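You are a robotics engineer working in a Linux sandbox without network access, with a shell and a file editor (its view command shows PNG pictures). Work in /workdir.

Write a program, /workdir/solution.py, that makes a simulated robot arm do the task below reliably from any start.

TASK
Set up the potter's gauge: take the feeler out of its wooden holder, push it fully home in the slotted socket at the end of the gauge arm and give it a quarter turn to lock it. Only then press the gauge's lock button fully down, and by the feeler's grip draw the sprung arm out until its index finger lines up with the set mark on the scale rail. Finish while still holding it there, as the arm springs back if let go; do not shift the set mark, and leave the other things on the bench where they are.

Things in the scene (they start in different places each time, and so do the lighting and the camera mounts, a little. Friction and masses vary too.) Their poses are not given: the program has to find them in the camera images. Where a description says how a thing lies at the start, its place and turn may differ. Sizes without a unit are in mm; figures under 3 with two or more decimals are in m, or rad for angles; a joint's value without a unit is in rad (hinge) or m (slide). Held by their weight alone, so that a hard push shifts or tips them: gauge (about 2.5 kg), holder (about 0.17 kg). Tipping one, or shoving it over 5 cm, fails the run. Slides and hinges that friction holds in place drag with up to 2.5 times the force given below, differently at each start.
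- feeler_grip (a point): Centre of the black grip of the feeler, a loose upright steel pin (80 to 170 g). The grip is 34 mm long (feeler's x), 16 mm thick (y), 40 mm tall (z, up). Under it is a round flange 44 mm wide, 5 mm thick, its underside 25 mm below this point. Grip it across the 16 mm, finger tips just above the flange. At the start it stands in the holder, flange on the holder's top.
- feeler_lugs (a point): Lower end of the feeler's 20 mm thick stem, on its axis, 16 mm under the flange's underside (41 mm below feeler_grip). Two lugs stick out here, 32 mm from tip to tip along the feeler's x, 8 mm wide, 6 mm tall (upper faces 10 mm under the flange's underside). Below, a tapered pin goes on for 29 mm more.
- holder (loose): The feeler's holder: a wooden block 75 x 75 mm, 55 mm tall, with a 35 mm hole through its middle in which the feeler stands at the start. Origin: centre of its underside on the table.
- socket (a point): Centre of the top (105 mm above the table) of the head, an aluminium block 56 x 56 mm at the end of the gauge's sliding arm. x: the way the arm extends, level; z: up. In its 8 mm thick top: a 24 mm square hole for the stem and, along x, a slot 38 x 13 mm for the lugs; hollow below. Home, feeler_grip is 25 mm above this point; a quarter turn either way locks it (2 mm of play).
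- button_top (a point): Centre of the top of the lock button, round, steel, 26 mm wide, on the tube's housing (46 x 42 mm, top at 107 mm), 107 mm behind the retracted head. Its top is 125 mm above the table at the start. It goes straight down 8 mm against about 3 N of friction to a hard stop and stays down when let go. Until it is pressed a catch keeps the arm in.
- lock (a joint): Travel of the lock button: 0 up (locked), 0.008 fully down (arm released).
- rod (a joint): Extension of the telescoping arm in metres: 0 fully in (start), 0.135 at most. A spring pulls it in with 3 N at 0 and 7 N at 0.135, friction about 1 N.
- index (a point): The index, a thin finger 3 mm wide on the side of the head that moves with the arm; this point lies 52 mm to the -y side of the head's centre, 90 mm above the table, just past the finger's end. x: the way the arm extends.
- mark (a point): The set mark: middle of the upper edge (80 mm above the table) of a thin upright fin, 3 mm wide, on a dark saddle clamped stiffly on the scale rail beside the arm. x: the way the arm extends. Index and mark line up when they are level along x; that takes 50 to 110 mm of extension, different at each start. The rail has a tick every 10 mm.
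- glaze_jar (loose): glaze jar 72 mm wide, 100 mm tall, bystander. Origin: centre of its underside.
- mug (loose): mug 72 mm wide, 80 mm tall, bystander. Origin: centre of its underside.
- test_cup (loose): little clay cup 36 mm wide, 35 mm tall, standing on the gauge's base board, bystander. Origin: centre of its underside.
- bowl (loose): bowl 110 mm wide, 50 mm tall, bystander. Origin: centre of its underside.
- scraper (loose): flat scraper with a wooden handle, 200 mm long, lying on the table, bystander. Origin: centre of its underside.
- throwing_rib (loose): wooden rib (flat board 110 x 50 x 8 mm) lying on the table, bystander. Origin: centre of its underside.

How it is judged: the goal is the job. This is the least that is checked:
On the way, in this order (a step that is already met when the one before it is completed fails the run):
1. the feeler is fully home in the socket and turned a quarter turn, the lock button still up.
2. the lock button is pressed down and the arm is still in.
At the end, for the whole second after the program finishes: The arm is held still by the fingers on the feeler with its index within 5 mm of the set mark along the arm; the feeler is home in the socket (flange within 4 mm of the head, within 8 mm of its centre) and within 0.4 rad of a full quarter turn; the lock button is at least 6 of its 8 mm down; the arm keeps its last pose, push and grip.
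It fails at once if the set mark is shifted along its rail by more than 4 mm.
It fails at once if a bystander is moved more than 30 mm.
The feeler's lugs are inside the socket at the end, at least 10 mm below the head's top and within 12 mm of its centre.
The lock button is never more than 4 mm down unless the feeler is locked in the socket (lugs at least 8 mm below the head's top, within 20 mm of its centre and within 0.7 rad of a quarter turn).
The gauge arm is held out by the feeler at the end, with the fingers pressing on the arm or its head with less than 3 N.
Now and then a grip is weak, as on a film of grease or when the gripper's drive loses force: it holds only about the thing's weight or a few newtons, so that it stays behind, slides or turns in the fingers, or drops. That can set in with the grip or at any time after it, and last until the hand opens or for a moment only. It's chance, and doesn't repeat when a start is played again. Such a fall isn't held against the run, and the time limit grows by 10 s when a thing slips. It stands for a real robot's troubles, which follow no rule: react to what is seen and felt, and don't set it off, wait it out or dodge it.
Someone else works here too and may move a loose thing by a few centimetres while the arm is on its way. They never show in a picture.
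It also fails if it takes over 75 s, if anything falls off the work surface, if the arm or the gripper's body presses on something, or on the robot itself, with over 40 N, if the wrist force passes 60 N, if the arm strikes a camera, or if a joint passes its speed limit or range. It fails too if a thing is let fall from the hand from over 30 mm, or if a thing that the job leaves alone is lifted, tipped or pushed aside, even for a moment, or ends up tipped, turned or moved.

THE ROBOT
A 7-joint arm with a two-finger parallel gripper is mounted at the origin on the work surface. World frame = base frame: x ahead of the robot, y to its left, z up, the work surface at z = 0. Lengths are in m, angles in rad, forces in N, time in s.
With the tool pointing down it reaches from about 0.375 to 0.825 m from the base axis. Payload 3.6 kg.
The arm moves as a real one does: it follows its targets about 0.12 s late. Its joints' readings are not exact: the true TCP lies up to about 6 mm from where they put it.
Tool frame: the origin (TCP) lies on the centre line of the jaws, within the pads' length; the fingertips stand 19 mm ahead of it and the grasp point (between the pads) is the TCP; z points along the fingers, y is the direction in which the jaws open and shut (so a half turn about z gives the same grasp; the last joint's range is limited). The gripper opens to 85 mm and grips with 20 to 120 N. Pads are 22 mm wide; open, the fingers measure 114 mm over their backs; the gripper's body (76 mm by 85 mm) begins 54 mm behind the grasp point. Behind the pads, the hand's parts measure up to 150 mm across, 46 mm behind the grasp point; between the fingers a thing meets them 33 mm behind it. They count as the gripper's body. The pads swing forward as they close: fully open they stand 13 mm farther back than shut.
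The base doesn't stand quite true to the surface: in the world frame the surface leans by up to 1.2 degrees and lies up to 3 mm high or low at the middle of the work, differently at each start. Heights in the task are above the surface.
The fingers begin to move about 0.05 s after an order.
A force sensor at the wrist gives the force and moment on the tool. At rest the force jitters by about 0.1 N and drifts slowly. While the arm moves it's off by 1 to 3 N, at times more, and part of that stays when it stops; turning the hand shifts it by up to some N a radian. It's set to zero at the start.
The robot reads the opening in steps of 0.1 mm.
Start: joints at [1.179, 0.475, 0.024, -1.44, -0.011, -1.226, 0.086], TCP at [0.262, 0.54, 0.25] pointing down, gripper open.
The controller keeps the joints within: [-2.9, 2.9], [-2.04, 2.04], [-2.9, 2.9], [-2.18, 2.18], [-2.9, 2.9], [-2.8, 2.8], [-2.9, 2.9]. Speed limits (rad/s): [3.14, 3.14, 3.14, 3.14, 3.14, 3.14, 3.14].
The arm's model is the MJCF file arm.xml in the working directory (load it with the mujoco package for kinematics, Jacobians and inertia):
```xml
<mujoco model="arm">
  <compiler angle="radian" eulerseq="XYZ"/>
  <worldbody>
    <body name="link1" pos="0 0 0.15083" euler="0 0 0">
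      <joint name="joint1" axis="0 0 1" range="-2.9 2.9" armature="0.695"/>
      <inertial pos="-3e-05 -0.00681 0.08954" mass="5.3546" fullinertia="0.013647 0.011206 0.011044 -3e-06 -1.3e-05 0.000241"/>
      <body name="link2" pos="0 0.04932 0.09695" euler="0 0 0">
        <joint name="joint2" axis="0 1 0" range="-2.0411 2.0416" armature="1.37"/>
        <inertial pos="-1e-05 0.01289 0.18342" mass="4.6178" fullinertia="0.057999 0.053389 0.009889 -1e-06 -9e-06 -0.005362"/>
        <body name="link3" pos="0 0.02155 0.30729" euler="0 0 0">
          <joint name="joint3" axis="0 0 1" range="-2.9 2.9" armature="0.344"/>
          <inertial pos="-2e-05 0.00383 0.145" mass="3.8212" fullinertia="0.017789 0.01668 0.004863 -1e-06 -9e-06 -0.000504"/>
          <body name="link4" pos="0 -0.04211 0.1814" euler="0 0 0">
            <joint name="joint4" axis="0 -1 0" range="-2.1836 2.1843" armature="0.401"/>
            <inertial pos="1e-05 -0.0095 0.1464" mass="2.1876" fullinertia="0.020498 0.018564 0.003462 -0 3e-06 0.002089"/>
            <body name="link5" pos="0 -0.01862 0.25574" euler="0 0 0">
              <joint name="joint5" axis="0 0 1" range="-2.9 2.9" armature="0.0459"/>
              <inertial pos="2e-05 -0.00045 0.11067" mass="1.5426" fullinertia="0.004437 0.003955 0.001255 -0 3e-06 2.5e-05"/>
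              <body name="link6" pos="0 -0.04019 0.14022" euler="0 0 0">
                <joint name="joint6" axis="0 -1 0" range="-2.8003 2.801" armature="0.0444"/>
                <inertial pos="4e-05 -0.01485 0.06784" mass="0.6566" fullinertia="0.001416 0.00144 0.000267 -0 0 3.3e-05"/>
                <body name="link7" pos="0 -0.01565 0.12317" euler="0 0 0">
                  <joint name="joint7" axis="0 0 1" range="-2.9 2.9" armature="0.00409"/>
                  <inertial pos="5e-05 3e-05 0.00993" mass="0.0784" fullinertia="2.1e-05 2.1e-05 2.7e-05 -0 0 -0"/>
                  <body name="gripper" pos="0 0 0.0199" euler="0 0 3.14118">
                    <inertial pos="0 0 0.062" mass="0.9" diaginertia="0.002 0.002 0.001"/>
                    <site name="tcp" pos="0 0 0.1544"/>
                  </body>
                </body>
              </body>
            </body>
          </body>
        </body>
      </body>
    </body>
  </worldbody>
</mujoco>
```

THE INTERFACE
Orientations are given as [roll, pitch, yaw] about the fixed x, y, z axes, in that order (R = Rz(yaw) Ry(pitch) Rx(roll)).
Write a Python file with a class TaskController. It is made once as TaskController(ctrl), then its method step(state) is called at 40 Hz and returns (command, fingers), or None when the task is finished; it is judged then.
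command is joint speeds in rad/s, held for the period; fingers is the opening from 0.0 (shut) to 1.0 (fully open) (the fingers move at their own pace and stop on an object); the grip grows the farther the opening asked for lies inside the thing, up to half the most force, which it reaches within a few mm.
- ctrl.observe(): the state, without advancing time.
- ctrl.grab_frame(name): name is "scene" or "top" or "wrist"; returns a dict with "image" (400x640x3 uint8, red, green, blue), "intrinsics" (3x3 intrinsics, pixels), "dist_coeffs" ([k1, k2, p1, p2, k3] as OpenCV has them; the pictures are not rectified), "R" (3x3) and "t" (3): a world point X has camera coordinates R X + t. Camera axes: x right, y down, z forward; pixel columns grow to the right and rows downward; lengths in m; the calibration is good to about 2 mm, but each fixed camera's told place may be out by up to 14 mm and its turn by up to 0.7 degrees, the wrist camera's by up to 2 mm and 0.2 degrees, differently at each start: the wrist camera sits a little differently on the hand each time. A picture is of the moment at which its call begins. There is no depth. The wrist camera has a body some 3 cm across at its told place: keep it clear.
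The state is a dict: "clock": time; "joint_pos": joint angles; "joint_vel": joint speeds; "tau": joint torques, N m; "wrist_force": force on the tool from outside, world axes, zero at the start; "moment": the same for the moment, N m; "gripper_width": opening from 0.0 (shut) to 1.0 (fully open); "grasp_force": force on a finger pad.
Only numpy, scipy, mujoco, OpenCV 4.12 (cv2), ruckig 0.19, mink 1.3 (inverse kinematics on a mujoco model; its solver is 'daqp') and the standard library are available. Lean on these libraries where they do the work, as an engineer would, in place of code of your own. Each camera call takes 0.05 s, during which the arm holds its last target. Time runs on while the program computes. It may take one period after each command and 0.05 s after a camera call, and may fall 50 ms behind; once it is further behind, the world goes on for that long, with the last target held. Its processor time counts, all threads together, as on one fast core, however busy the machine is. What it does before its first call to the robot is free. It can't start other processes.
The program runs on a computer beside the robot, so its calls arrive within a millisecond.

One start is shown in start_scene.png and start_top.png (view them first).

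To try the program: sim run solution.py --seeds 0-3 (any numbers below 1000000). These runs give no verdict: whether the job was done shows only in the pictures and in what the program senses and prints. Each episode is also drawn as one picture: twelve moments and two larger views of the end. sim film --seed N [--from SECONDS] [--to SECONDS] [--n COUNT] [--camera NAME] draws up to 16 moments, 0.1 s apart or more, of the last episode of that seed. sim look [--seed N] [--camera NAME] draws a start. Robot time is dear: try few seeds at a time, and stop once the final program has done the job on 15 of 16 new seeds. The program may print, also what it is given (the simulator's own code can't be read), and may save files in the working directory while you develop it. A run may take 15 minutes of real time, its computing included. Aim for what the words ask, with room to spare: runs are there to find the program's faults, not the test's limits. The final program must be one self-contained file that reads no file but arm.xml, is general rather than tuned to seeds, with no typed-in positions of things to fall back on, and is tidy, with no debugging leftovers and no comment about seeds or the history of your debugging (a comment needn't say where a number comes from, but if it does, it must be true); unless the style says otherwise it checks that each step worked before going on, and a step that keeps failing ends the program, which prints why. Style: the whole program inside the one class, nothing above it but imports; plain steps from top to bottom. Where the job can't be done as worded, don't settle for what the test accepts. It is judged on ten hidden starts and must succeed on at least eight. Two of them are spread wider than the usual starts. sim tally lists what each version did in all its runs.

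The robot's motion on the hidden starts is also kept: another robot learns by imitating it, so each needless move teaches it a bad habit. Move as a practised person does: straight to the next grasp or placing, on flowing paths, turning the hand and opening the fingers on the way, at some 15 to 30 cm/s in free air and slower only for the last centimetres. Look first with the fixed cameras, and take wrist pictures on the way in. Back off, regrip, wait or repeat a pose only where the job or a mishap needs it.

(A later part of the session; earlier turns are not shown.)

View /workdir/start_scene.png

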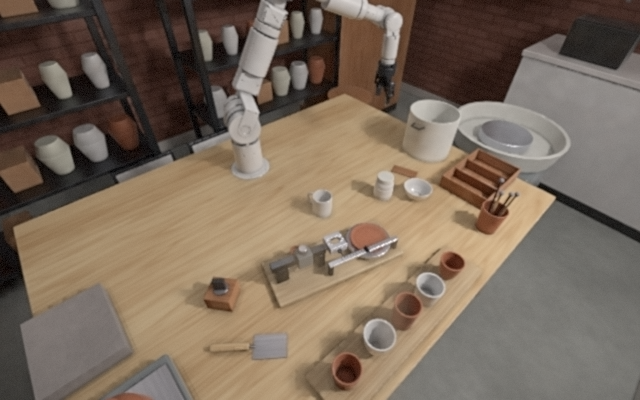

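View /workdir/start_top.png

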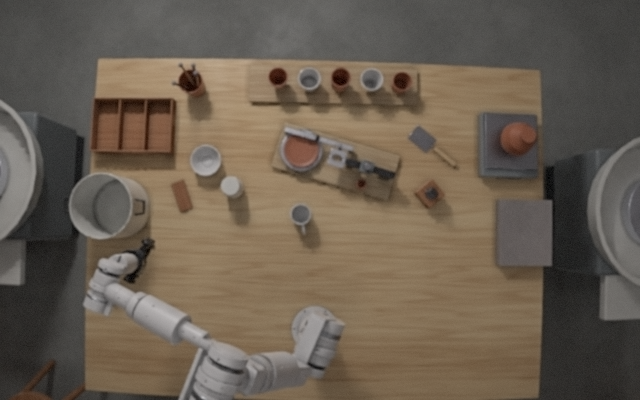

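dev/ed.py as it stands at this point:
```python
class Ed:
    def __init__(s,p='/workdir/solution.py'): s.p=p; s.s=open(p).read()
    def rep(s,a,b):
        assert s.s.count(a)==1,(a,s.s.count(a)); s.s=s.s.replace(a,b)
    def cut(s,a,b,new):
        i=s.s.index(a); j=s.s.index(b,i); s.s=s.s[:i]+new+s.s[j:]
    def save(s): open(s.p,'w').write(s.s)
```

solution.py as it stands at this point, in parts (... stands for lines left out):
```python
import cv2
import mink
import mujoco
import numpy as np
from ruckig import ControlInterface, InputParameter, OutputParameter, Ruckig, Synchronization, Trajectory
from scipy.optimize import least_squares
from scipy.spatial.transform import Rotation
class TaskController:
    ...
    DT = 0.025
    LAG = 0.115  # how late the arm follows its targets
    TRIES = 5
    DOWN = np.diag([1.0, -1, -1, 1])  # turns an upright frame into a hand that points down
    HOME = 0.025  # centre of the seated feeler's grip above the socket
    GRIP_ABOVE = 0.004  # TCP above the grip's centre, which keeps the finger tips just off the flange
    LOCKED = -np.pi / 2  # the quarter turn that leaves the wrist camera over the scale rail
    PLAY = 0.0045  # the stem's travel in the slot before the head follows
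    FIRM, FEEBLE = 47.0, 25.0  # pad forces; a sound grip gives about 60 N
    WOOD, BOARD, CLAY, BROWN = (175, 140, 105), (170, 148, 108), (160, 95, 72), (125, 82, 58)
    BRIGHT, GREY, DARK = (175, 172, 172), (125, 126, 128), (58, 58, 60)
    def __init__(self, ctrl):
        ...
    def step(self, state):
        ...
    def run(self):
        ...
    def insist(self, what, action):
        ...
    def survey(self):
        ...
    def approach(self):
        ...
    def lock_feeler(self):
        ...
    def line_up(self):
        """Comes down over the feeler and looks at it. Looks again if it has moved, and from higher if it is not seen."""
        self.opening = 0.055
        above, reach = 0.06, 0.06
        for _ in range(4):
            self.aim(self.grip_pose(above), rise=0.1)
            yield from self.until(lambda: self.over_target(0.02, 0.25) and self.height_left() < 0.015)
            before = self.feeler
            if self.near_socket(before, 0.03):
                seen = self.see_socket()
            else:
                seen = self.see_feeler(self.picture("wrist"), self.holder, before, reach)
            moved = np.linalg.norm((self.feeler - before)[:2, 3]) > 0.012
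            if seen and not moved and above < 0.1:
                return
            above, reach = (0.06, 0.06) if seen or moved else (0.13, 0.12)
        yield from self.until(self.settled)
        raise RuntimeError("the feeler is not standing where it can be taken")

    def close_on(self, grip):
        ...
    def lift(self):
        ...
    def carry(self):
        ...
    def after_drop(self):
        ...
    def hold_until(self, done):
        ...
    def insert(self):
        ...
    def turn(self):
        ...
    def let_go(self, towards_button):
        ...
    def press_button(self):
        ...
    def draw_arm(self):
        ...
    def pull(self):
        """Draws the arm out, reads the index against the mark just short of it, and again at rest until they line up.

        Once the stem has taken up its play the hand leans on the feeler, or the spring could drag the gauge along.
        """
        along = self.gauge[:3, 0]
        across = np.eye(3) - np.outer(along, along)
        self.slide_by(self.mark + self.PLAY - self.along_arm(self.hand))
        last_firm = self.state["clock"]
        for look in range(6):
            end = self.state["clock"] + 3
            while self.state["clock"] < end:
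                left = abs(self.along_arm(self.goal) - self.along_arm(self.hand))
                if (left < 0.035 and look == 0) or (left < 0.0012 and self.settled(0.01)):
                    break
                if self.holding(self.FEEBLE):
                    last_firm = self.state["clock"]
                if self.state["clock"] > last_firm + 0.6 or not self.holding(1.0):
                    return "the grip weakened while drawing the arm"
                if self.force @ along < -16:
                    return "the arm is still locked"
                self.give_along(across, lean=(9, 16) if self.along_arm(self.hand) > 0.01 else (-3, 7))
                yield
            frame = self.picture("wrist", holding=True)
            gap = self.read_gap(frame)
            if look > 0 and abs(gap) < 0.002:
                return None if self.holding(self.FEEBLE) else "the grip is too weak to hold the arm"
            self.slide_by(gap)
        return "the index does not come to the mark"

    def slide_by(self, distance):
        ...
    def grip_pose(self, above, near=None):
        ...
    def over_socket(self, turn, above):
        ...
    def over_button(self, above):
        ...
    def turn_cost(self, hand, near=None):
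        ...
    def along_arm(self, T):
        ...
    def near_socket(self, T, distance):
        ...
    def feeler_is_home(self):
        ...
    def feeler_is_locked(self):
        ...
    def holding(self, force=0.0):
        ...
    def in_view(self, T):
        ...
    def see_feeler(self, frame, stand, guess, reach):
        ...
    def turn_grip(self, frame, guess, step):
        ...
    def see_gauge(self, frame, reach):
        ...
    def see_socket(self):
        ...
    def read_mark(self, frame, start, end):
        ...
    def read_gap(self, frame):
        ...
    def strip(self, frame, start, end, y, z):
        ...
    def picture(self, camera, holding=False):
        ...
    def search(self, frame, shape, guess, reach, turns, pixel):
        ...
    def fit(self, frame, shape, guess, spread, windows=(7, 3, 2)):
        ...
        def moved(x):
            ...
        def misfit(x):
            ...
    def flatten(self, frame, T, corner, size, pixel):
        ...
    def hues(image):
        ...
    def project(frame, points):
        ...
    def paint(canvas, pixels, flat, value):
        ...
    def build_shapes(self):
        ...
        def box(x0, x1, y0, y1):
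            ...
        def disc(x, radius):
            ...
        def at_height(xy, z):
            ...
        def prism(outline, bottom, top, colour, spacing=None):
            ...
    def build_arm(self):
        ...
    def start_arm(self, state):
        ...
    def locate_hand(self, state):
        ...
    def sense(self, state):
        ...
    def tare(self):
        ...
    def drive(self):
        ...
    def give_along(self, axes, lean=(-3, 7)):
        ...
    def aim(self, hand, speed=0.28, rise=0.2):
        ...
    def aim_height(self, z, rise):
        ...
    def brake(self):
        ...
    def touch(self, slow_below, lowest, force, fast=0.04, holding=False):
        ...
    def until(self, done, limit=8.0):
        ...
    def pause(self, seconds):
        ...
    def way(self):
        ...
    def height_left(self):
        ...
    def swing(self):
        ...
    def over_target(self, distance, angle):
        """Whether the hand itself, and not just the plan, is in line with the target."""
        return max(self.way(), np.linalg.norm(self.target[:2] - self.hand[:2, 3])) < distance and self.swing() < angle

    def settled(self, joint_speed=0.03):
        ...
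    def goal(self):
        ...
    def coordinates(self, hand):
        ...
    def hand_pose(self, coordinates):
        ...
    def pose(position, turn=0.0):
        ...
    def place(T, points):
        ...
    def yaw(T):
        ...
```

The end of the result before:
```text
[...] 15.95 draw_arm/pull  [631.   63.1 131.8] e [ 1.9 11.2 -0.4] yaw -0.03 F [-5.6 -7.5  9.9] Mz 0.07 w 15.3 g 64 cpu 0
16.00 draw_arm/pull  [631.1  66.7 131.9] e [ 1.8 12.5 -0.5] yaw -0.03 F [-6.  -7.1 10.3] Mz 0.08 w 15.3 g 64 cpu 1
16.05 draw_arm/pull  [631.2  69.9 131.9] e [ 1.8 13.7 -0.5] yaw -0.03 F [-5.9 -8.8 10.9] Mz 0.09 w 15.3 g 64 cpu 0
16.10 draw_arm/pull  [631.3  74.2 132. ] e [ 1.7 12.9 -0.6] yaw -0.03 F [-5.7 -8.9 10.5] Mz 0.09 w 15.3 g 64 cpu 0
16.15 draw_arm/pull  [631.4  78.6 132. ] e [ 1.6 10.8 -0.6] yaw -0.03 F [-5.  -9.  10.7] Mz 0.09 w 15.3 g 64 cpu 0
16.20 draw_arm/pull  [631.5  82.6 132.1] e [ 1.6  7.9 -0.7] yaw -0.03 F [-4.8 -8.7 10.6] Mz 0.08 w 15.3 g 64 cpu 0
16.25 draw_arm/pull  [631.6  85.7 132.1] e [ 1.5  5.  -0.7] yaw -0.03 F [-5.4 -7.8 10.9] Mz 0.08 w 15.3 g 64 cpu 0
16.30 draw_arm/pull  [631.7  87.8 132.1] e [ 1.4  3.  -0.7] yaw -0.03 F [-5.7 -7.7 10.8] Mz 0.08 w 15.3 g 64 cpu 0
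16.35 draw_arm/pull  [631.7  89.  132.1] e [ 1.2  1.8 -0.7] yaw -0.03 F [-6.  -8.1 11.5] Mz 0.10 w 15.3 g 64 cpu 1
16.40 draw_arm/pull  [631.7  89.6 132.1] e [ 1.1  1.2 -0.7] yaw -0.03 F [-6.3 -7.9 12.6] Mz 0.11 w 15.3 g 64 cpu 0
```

```bash
cd /workdir; python - <<'E'
import sys;sys.path.insert(0,'/workdir/dev')
from ed import Ed
e=Ed()
e.rep('''        above, reach = 0.06, 0.06
''','''        above, reach = 0.055, 0.06
''')
e.rep("(0.06, 0.06) if seen or moved","(0.055, 0.06) if seen or moved")
e.rep("self.aim(self.grip_pose(above), rise=0.1)","self.aim(self.grip_pose(above), rise=0.07 if self.way() > 0.02 else 0.1)")
e.rep("self.over_target(0.02, 0.25) and self.height_left() < 0.015","self.over_target(0.008, 0.1) and self.height_left() < 0.02")
e.rep('''        """Whether the hand itself, and not just the plan, is in line with the target."""
        return max(self.way(), np.linalg.norm(self.target[:2] - self.hand[:2, 3])) < distance and self.swing() < angle''','''        """Whether the hand itself is in line with the target, and the plan all but done moving it sideways."""
        return max(4 * self.way(), np.linalg.norm(self.target[:2] - self.hand[:2, 3])) < distance and self.swing() < angle''')
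e.rep('''            self.slide_by(gap)
''','''            self.slide_by(gap + 0.0007)  # under load the hand stops a little short
''')
e.rep('''                return None if self.holding(self.FEEBLE) else "the grip is too weak to hold the arm"
''','''                if not self.holding(self.FEEBLE):
                    return "the grip is too weak to hold the arm"
                print(f"Done: the index is {abs(gap) * 1000:.1f} mm from the mark.")
                return None
''')
e.save()
E
sim run solution.py --seeds 200-207 | grep -v -e printed
```

```text
seed 200: ran (18.09 s, 0.17 s of it while the program computed)
  peaks (forces smoothed over 0.04 s; joint_speed as a share of its limit): {'wrist_N': 20.2, 'joint_speed': 0.57}
    Done: the index is 0.1 mm from the mark.
seed 201: ran (19.97 s, 0.17 s of it while the program computed)
  peaks (forces smoothed over 0.04 s; joint_speed as a share of its limit): {'wrist_N': 19.52, 'joint_speed': 0.57}
    Done: the index is 0.5 mm from the mark.
seed 202: ran (24.95 s, 0.17 s of it while the program computed)
  peaks (forces smoothed over 0.04 s; joint_speed as a share of its limit): {'wrist_N': 19.41, 'joint_speed': 0.52}
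    20.6 s: the grip weakened while drawing the arm
    Done: the index is 0.5 mm from the mark.
seed 203: ran (17.87 s, 0.17 s of it while the program computed)
  peaks (forces smoothed over 0.04 s; joint_speed as a share of its limit): {'wrist_N': 22.12, 'joint_speed': 0.56}
    Done: the index is 0.8 mm from the mark.
seed 204: ran (23.55 s, 0.17 s of it while the program computed)
  peaks (forces smoothed over 0.04 s; joint_speed as a share of its limit): {'wrist_N': 20.15, 'joint_speed': 0.53}
    19.2 s: the grip weakened while drawing the arm
    Done: the index is 0.2 mm from the mark.
seed 205: ran (20.02 s, 0.17 s of it while the program computed)
  peaks (forces smoothed over 0.04 s; joint_speed as a share of its limit): {'wrist_N': 21.74, 'joint_speed': 0.56}
    Done: the index is 0.1 mm from the mark.
seed 206: ran (20.07 s, 0.17 s of it while the program computed)
  peaks (forces smoothed over 0.04 s; joint_speed as a share of its limit): {'wrist_N': 23.1, 'joint_speed': 0.56}
    Done: the index is 0.5 mm from the mark.
seed 207: ran (20.12 s, 0.19 s of it while the program computed)
  peaks (forces smoothed over 0.04 s; joint_speed as a share of its limit): {'wrist_N': 18.25, 'joint_speed': 0.52}
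    Done: the index is 0.2 mm from the mark.
seed 200 drawn, picture: /workdir/pics/film_69_200.png
seed 201 drawn, picture: /workdir/pics/film_69_201.png
seed 202 drawn, picture: /workdir/pics/film_69_202.png
seed 203 drawn, picture: /workdir/pics/film_69_203.png
seed 204 drawn, picture: /workdir/pics/film_69_204.png
seed 205 drawn, picture: /workdir/pics/film_69_205.png
seed 206 drawn, picture: /workdir/pics/film_69_206.png
seed 207 drawn, picture: /workdir/pics/film_69_207.png
8 run
```

```bash
cd /workdir; sim run solution.py --seeds 208-215 | grep -v -e printed -e drawn; sim tally | tail -8
```

View /workdir/pics/film_69_202.png

```text
seed 208: ran (18.15 s, 0.17 s of it while the program computed)
  peaks (forces smoothed over 0.04 s; joint_speed as a share of its limit): {'wrist_N': 22.99, 'joint_speed': 0.57}
    Done: the index is 0.2 mm from the mark.
seed 209: ran (20.27 s, 0.17 s of it while the program computed)
  peaks (forces smoothed over 0.04 s; joint_speed as a share of its limit): {'wrist_N': 25.46, 'joint_speed': 0.56}
    Done: the index is 0.5 mm from the mark.
seed 210: ran (18.87 s, 0.17 s of it while the program computed)
  peaks (forces smoothed over 0.04 s; joint_speed as a share of its limit): {'wrist_N': 18.72, 'joint_speed': 0.52}
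    Done: the index is 1.3 mm from the mark.
seed 211: ran (19.02 s, 0.17 s of it while the program computed)
  peaks (forces smoothed over 0.04 s; joint_speed as a share of its limit): {'wrist_N': 18.98, 'joint_speed': 0.57}
    Done: the index is 0.5 mm from the mark.
seed 212: ran (20.56 s, 0.16 s of it while the program computed)
  peaks (forces smoothed over 0.04 s; joint_speed as a share of its limit): {'wrist_N': 18.45, 'joint_speed': 0.58}
    Done: the index is 1.0 mm from the mark.
seed 213: ran (21.35 s, 0.17 s of it while the program computed)
  peaks (forces smoothed over 0.04 s; joint_speed as a share of its limit): {'wrist_N': 24.54, 'joint_speed': 0.57}
    Done: the index is 0.4 mm from the mark.
seed 214: ran (18.41 s, 0.18 s of it while the program computed)
  peaks (forces smoothed over 0.04 s; joint_speed as a share of its limit): {'wrist_N': 20.4, 'joint_speed': 0.55}
    Done: the index is 0.7 mm from the mark.
seed 215: ran (21.34 s, 0.19 s of it while the program computed)
  peaks (forces smoothed over 0.04 s; joint_speed as a share of its limit): {'wrist_N': 17.83, 'joint_speed': 0.57}
    5.6 s: the grip weakened while lifting the feeler
    Done: the index is 1.5 mm from the mark.
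8 run
version 3, dev/logged.py: 1 runs, on seeds 0; peak wrist force 34 N, highest fall 0 mm, largest shift of a thing to be left alone 4 mm
version 4, dev/logged.py: 8 runs, on seeds 0-7; peak wrist force 26 N, highest fall 1 mm, largest shift of a thing to be left alone 9 mm
version 5, dev/logged.py: 6 runs, on seeds 1-6; peak wrist force 62 N, highest fall 0 mm, largest shift of a thing to be left alone 6 mm
version 6, dev/dropped.py: 8 runs, on seeds 20-27; peak wrist force 8 N, highest fall 125 mm, largest shift of a thing to be left alone 14 mm
version 7, dev/logged.py: 12 runs, on seeds 30-41; peak wrist force 61 N, highest fall 0 mm, largest shift of a thing to be left alone 15 mm
version 8, dev/logged.py: 5 runs, on seeds 3-4,30,40-41; peak wrist force 21 N, highest fall 0 mm, largest shift of a thing to be left alone 5 mm
version 9, dev/logged.py: 8 runs, on seeds 100-107; peak wrist force 24 N, highest fall 1 mm, largest shift of a thing to be left alone 4 mm
version 10, solution.py as it stands: 16 runs, on seeds 200-215; peak wrist force 26 N, highest fall 3 mm, largest shift of a thing to be left alone 8 mm
```

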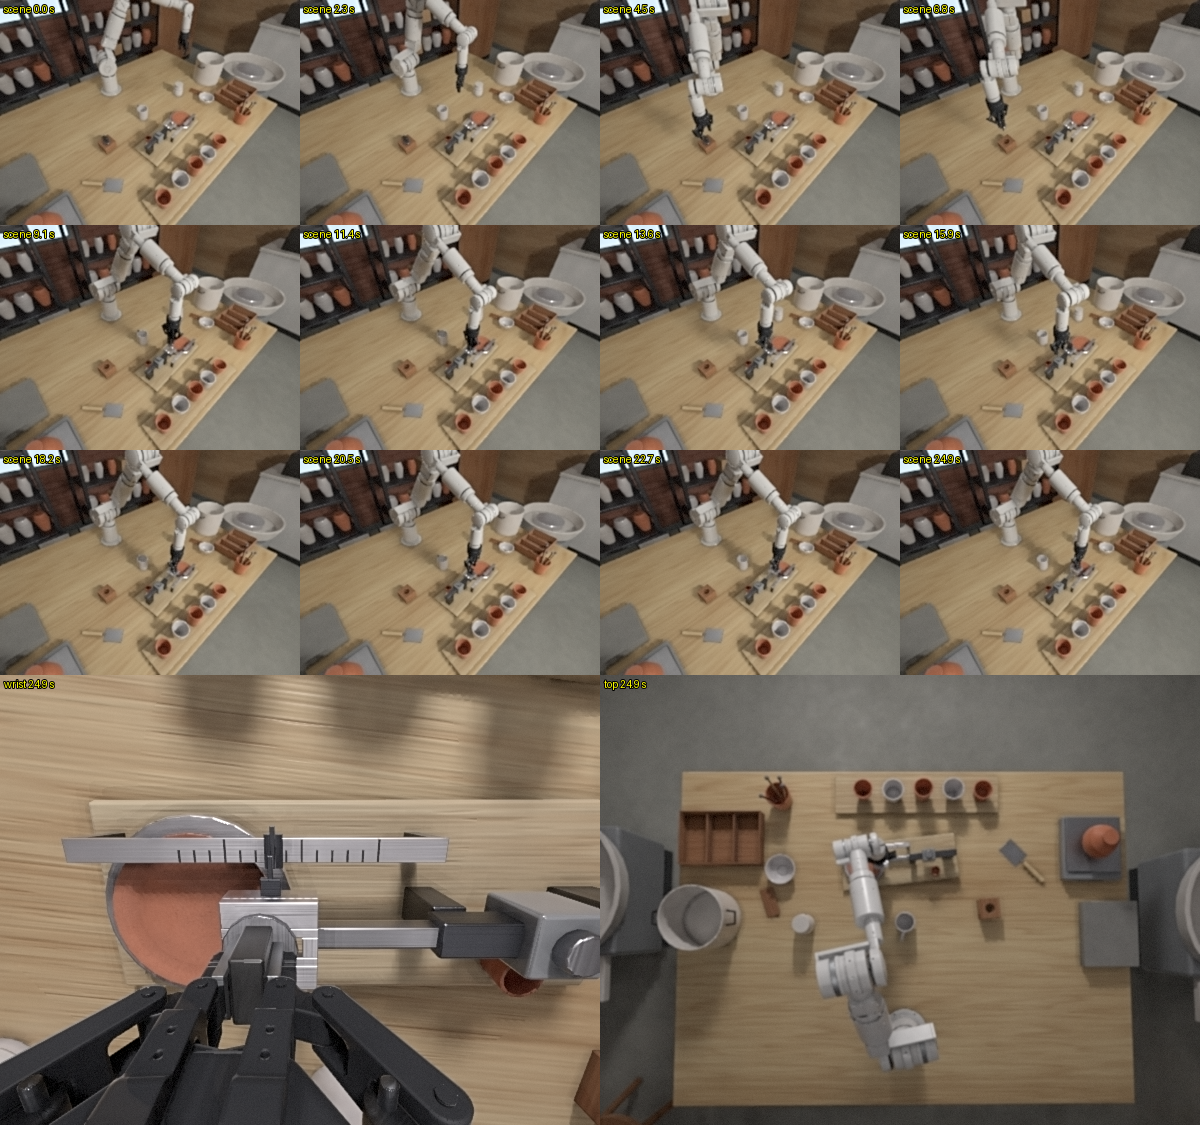

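```bash
cd /workdir; python - <<'E'
import cv2,glob,numpy as np,subprocess,re
A=[];B=[]
for s in range(200,216):
    im=cv2.imread(glob.glob('pics/film_*_%d.png'%s)[0])
    c=cv2.resize(im[810:990,180:420],None,fx=2,fy=2,interpolation=cv2.INTER_CUBIC);cv2.putText(c,str(s),(5,25),0,.8,(255,255,255),2);A.append(c)
    o=subprocess.run(['sim','look','--seed',str(s),'--camera','top'],capture_output=True,text=True).stdout
    a=cv2.imread(o.split()[-1]);e=im[675:,600:]
    g=lambda x:cv2.cvtColor(x,cv2.COLOR_BGR2GRAY)
    o=cv2.SIFT_create();(k1,d1),(k2,d2)=o.detectAndCompute(g(a),None),o.detectAndCompute(g(e),None)
    m=[x for x,y in cv2.BFMatcher().knnMatch(d2,d1,k=2) if x.distance<.7*y.distance]
    H,_=cv2.findHomography(np.float32([k2[x.queryIdx].pt for x in m]),np.float32([k1[x.trainIdx].pt for x in m]),cv2.RANSAC,1)
    e=cv2.warpPerspective(e,H,(640,400));d=np.dstack([g(a),g(a),g(e)])[100:250,180:470]
    d=cv2.resize(d,None,fx=1.7,fy=1.7,interpolation=cv2.INTER_CUBIC);cv2.putText(d,str(s),(5,25),0,.8,(255,255,255),2);B.append(d)
for n,X in(('z',A),('z1',B)): cv2.imwrite('/tmp/%s.png'%n,cv2.vconcat([cv2.hconcat(X[i:i+4]) for i in range(0,16,4)]))
E
```

View /tmp/z.png

View /tmp/z1.png

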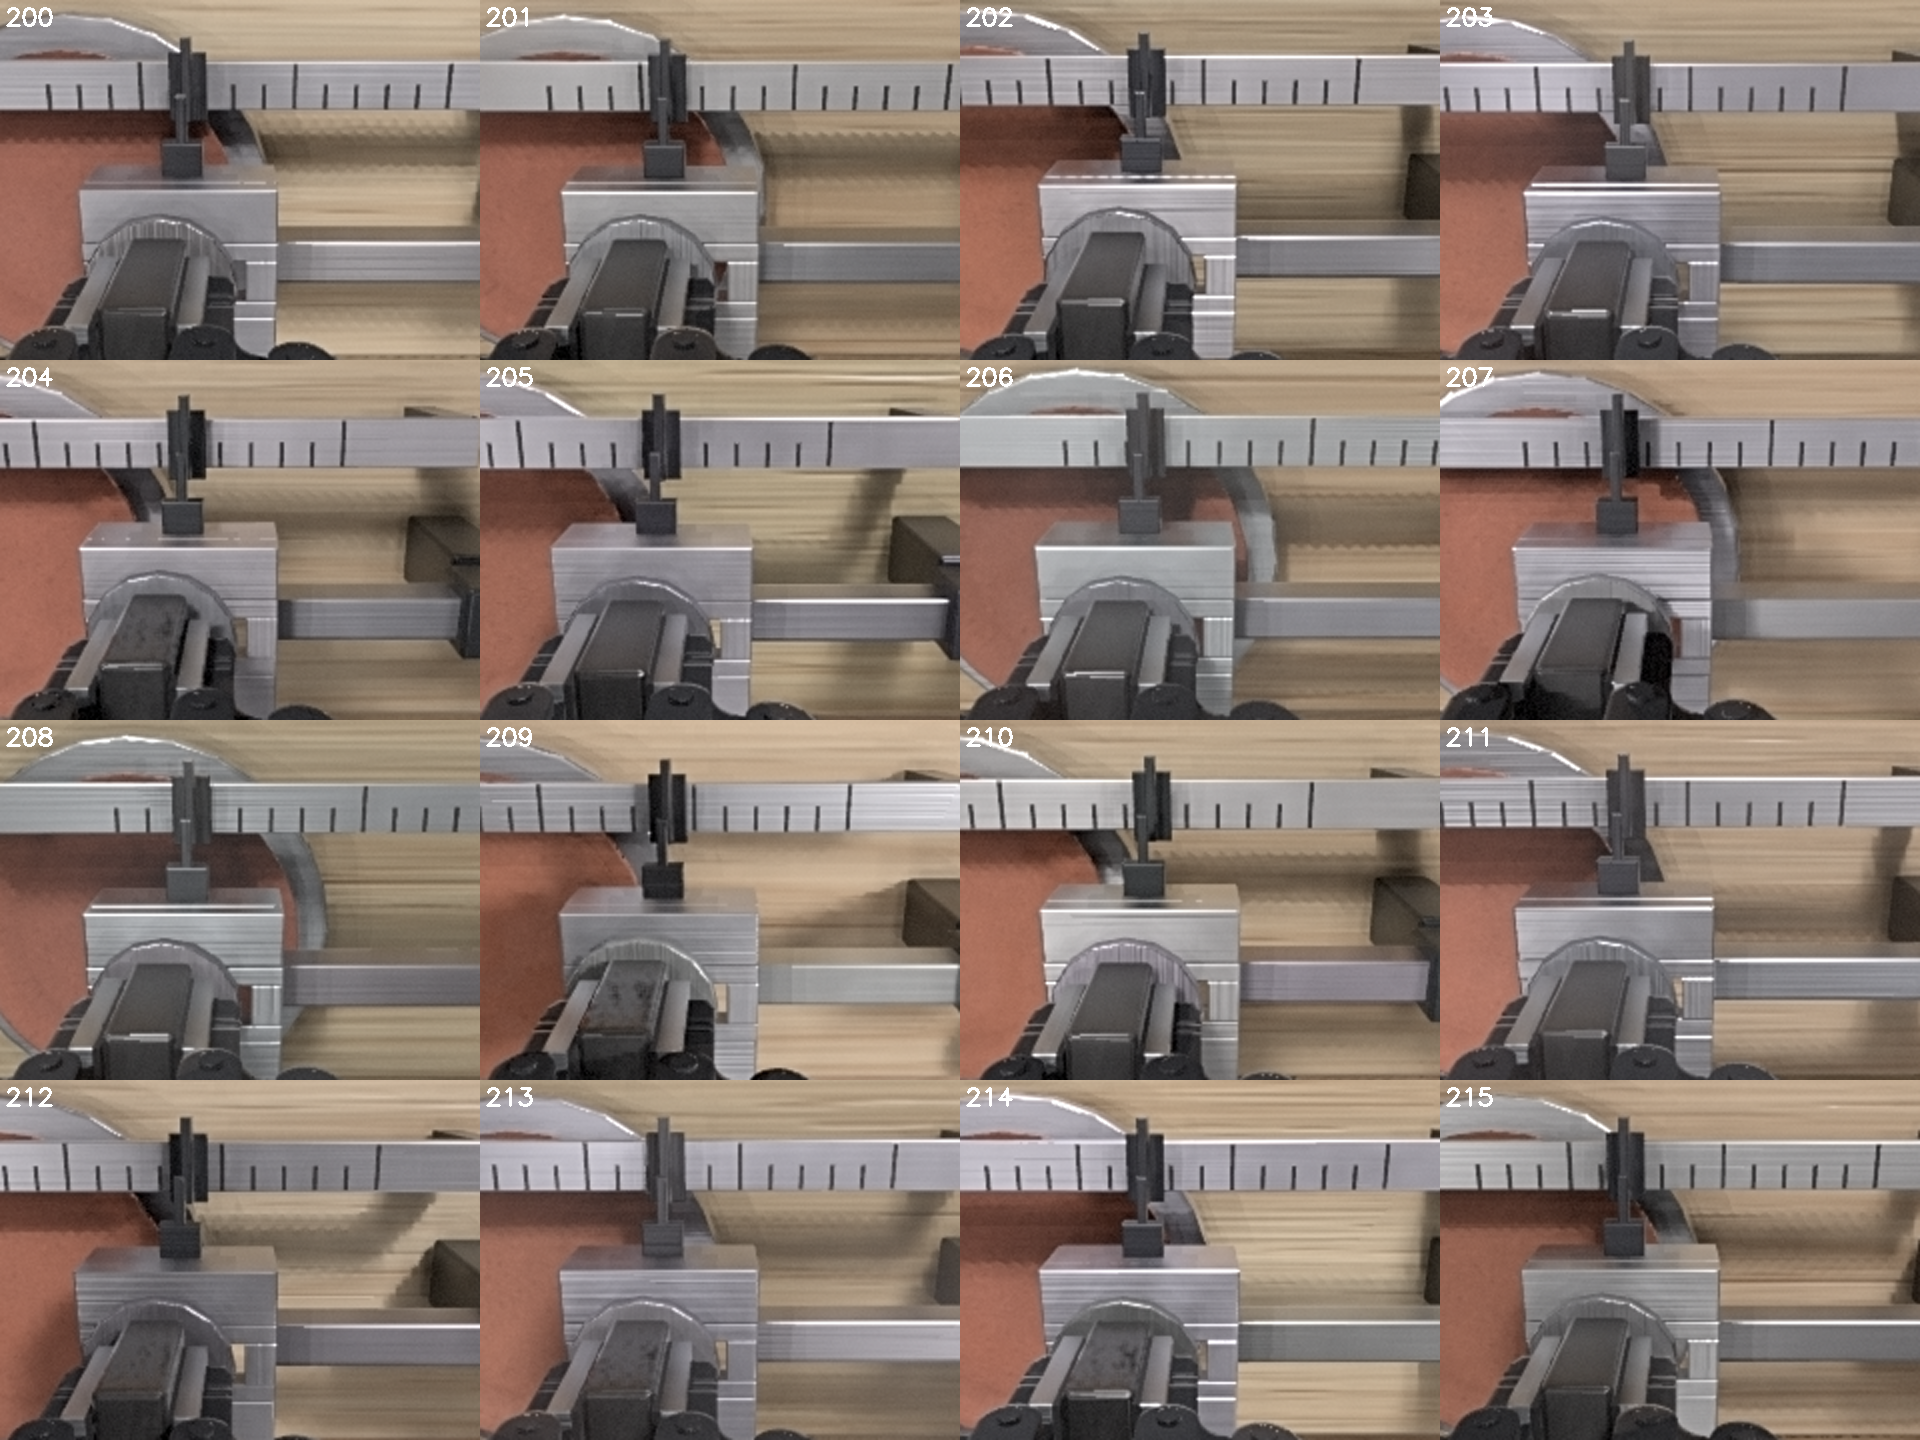

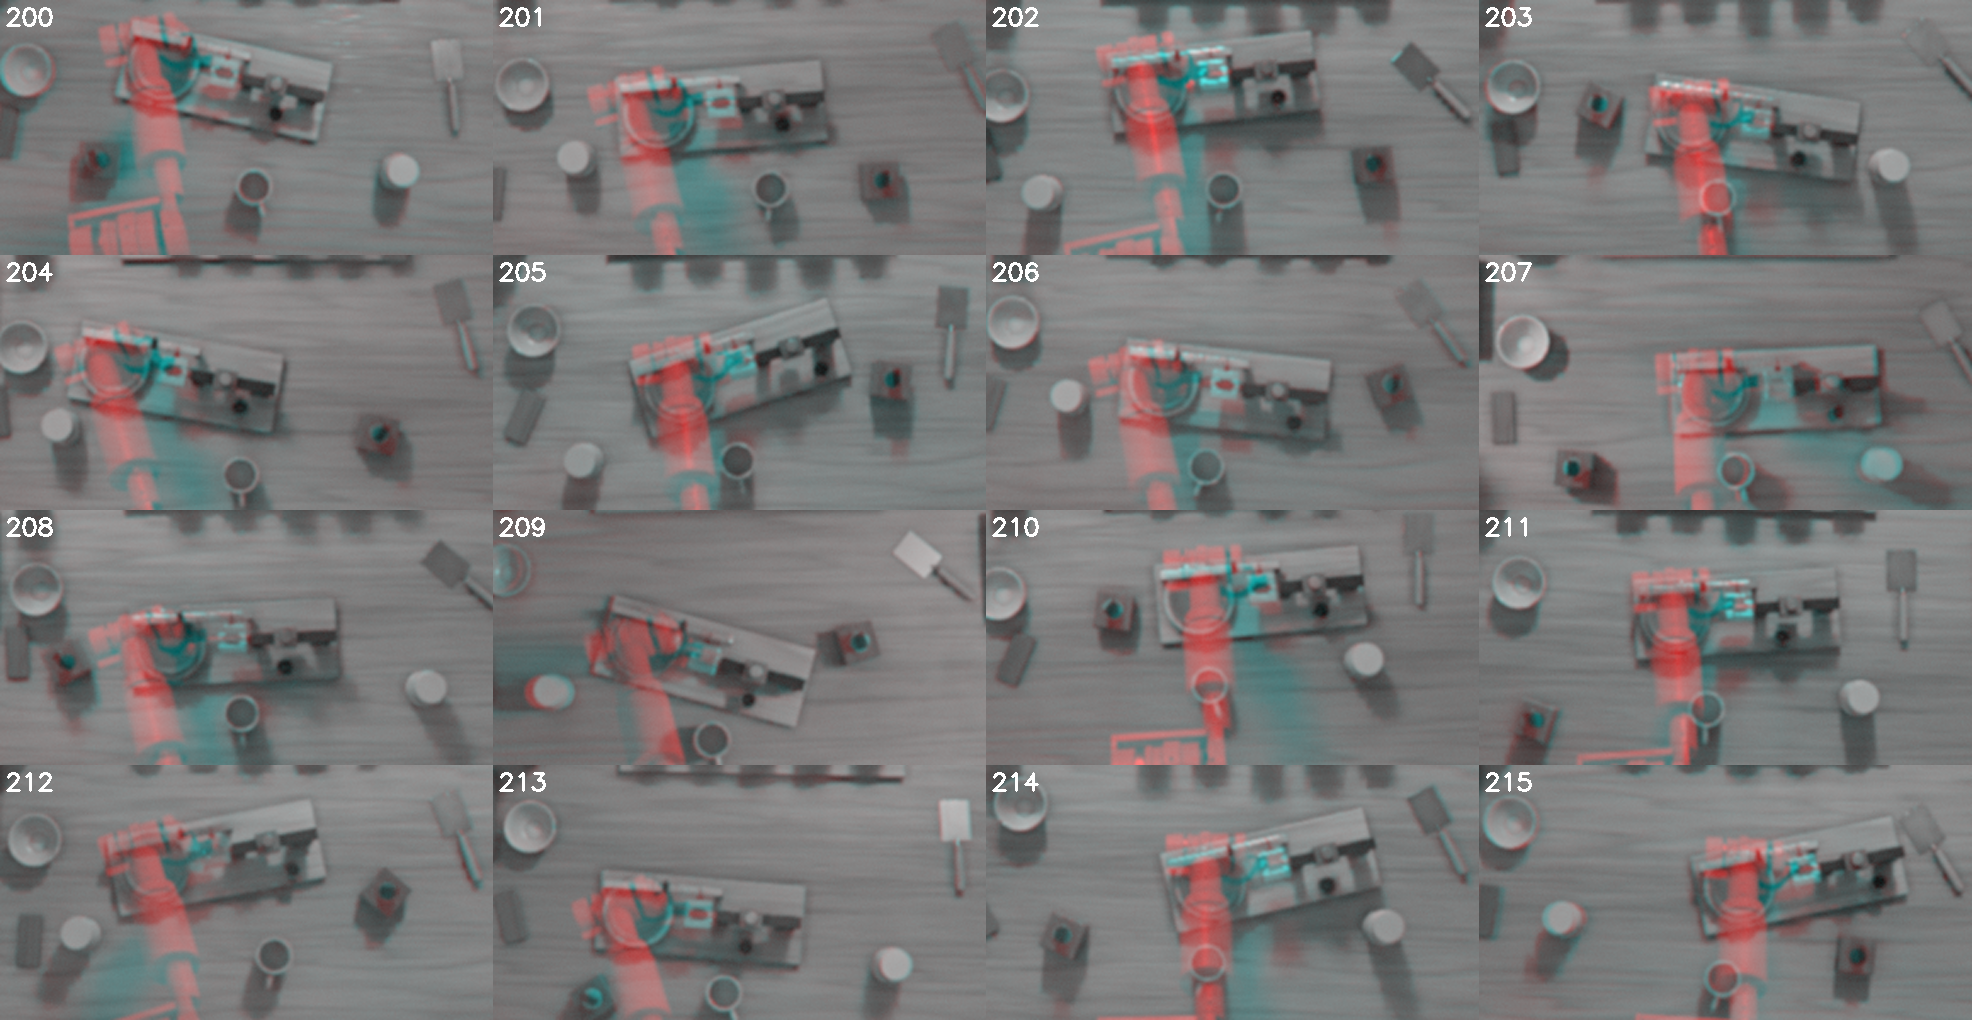

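```bash
cd /workdir && sim tally | tail -40; wc -l solution.py; grep -n -i -E "seed|debug|imwrite|open\(" solution.py; head -30 solution.py
```

```text
version 1, dev/probe0.py: 12 runs, on seeds 0-11; peak wrist force 0 N, highest fall 0 mm, largest shift of a thing to be left alone 0 mm
version 2, dev/probe1.py: 1 runs, on seeds 0; peak wrist force 3 N, highest fall 0 mm, largest shift of a thing to be left alone 0 mm
version 3, dev/logged.py: 1 runs, on seeds 0; peak wrist force 34 N, highest fall 0 mm, largest shift of a thing to be left alone 4 mm
version 4, dev/logged.py: 8 runs, on seeds 0-7; peak wrist force 26 N, highest fall 1 mm, largest shift of a thing to be left alone 9 mm
version 5, dev/logged.py: 6 runs, on seeds 1-6; peak wrist force 62 N, highest fall 0 mm, largest shift of a thing to be left alone 6 mm
version 6, dev/dropped.py: 8 runs, on seeds 20-27; peak wrist force 8 N, highest fall 125 mm, largest shift of a thing to be left alone 14 mm
version 7, dev/logged.py: 12 runs, on seeds 30-41; peak wrist force 61 N, highest fall 0 mm, largest shift of a thing to be left alone 15 mm
version 8, dev/logged.py: 5 runs, on seeds 3-4,30,40-41; peak wrist force 21 N, highest fall 0 mm, largest shift of a thing to be left alone 5 mm
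version 9, dev/logged.py: 8 runs, on seeds 100-107; peak wrist force 24 N, highest fall 1 mm, largest shift of a thing to be left alone 4 mm
version 10, solution.py as it stands: 16 runs, on seeds 200-215; peak wrist force 26 N, highest fall 3 mm, largest shift of a thing to be left alone 8 mm
763 solution.py
import cv2
import mink
import mujoco
import numpy as np
from ruckig import ControlInterface, InputParameter, OutputParameter, Ruckig, Synchronization, Trajectory
from scipy.optimize import least_squares
from scipy.spatial.transform import Rotation


class TaskController:
    """Sets up the potter's gauge. The job is a generator that yields once per control period.

    Poses are 4 x 4 matrices. The gauge's frame is that of the socket with the arm in; the feeler's lies in its grip.
    """

    DT = 0.025
    LAG = 0.115  # how late the arm follows its targets
    TRIES = 5
    DOWN = np.diag([1.0, -1, -1, 1])  # turns an upright frame into a hand that points down
    HOME = 0.025  # centre of the seated feeler's grip above the socket
    GRIP_ABOVE = 0.004  # TCP above the grip's centre, which keeps the finger tips just off the flange
    LOCKED = -np.pi / 2  # the quarter turn that leaves the wrist camera over the scale rail
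    PLAY = 0.0045  # the stem's travel in the slot before the head follows
    FIRM, FEEBLE = 47.0, 25.0  # pad forces; a sound grip gives about 60 N
    WOOD, BOARD, CLAY, BROWN = (175, 140, 105), (170, 148, 108), (160, 95, 72), (125, 82, 58)
    BRIGHT, GREY, DARK = (175, 172, 172), (125, 126, 128), (58, 58, 60)

    def __init__(self, ctrl):
        cv2.setNumThreads(1)
        self.ctrl = ctrl
```

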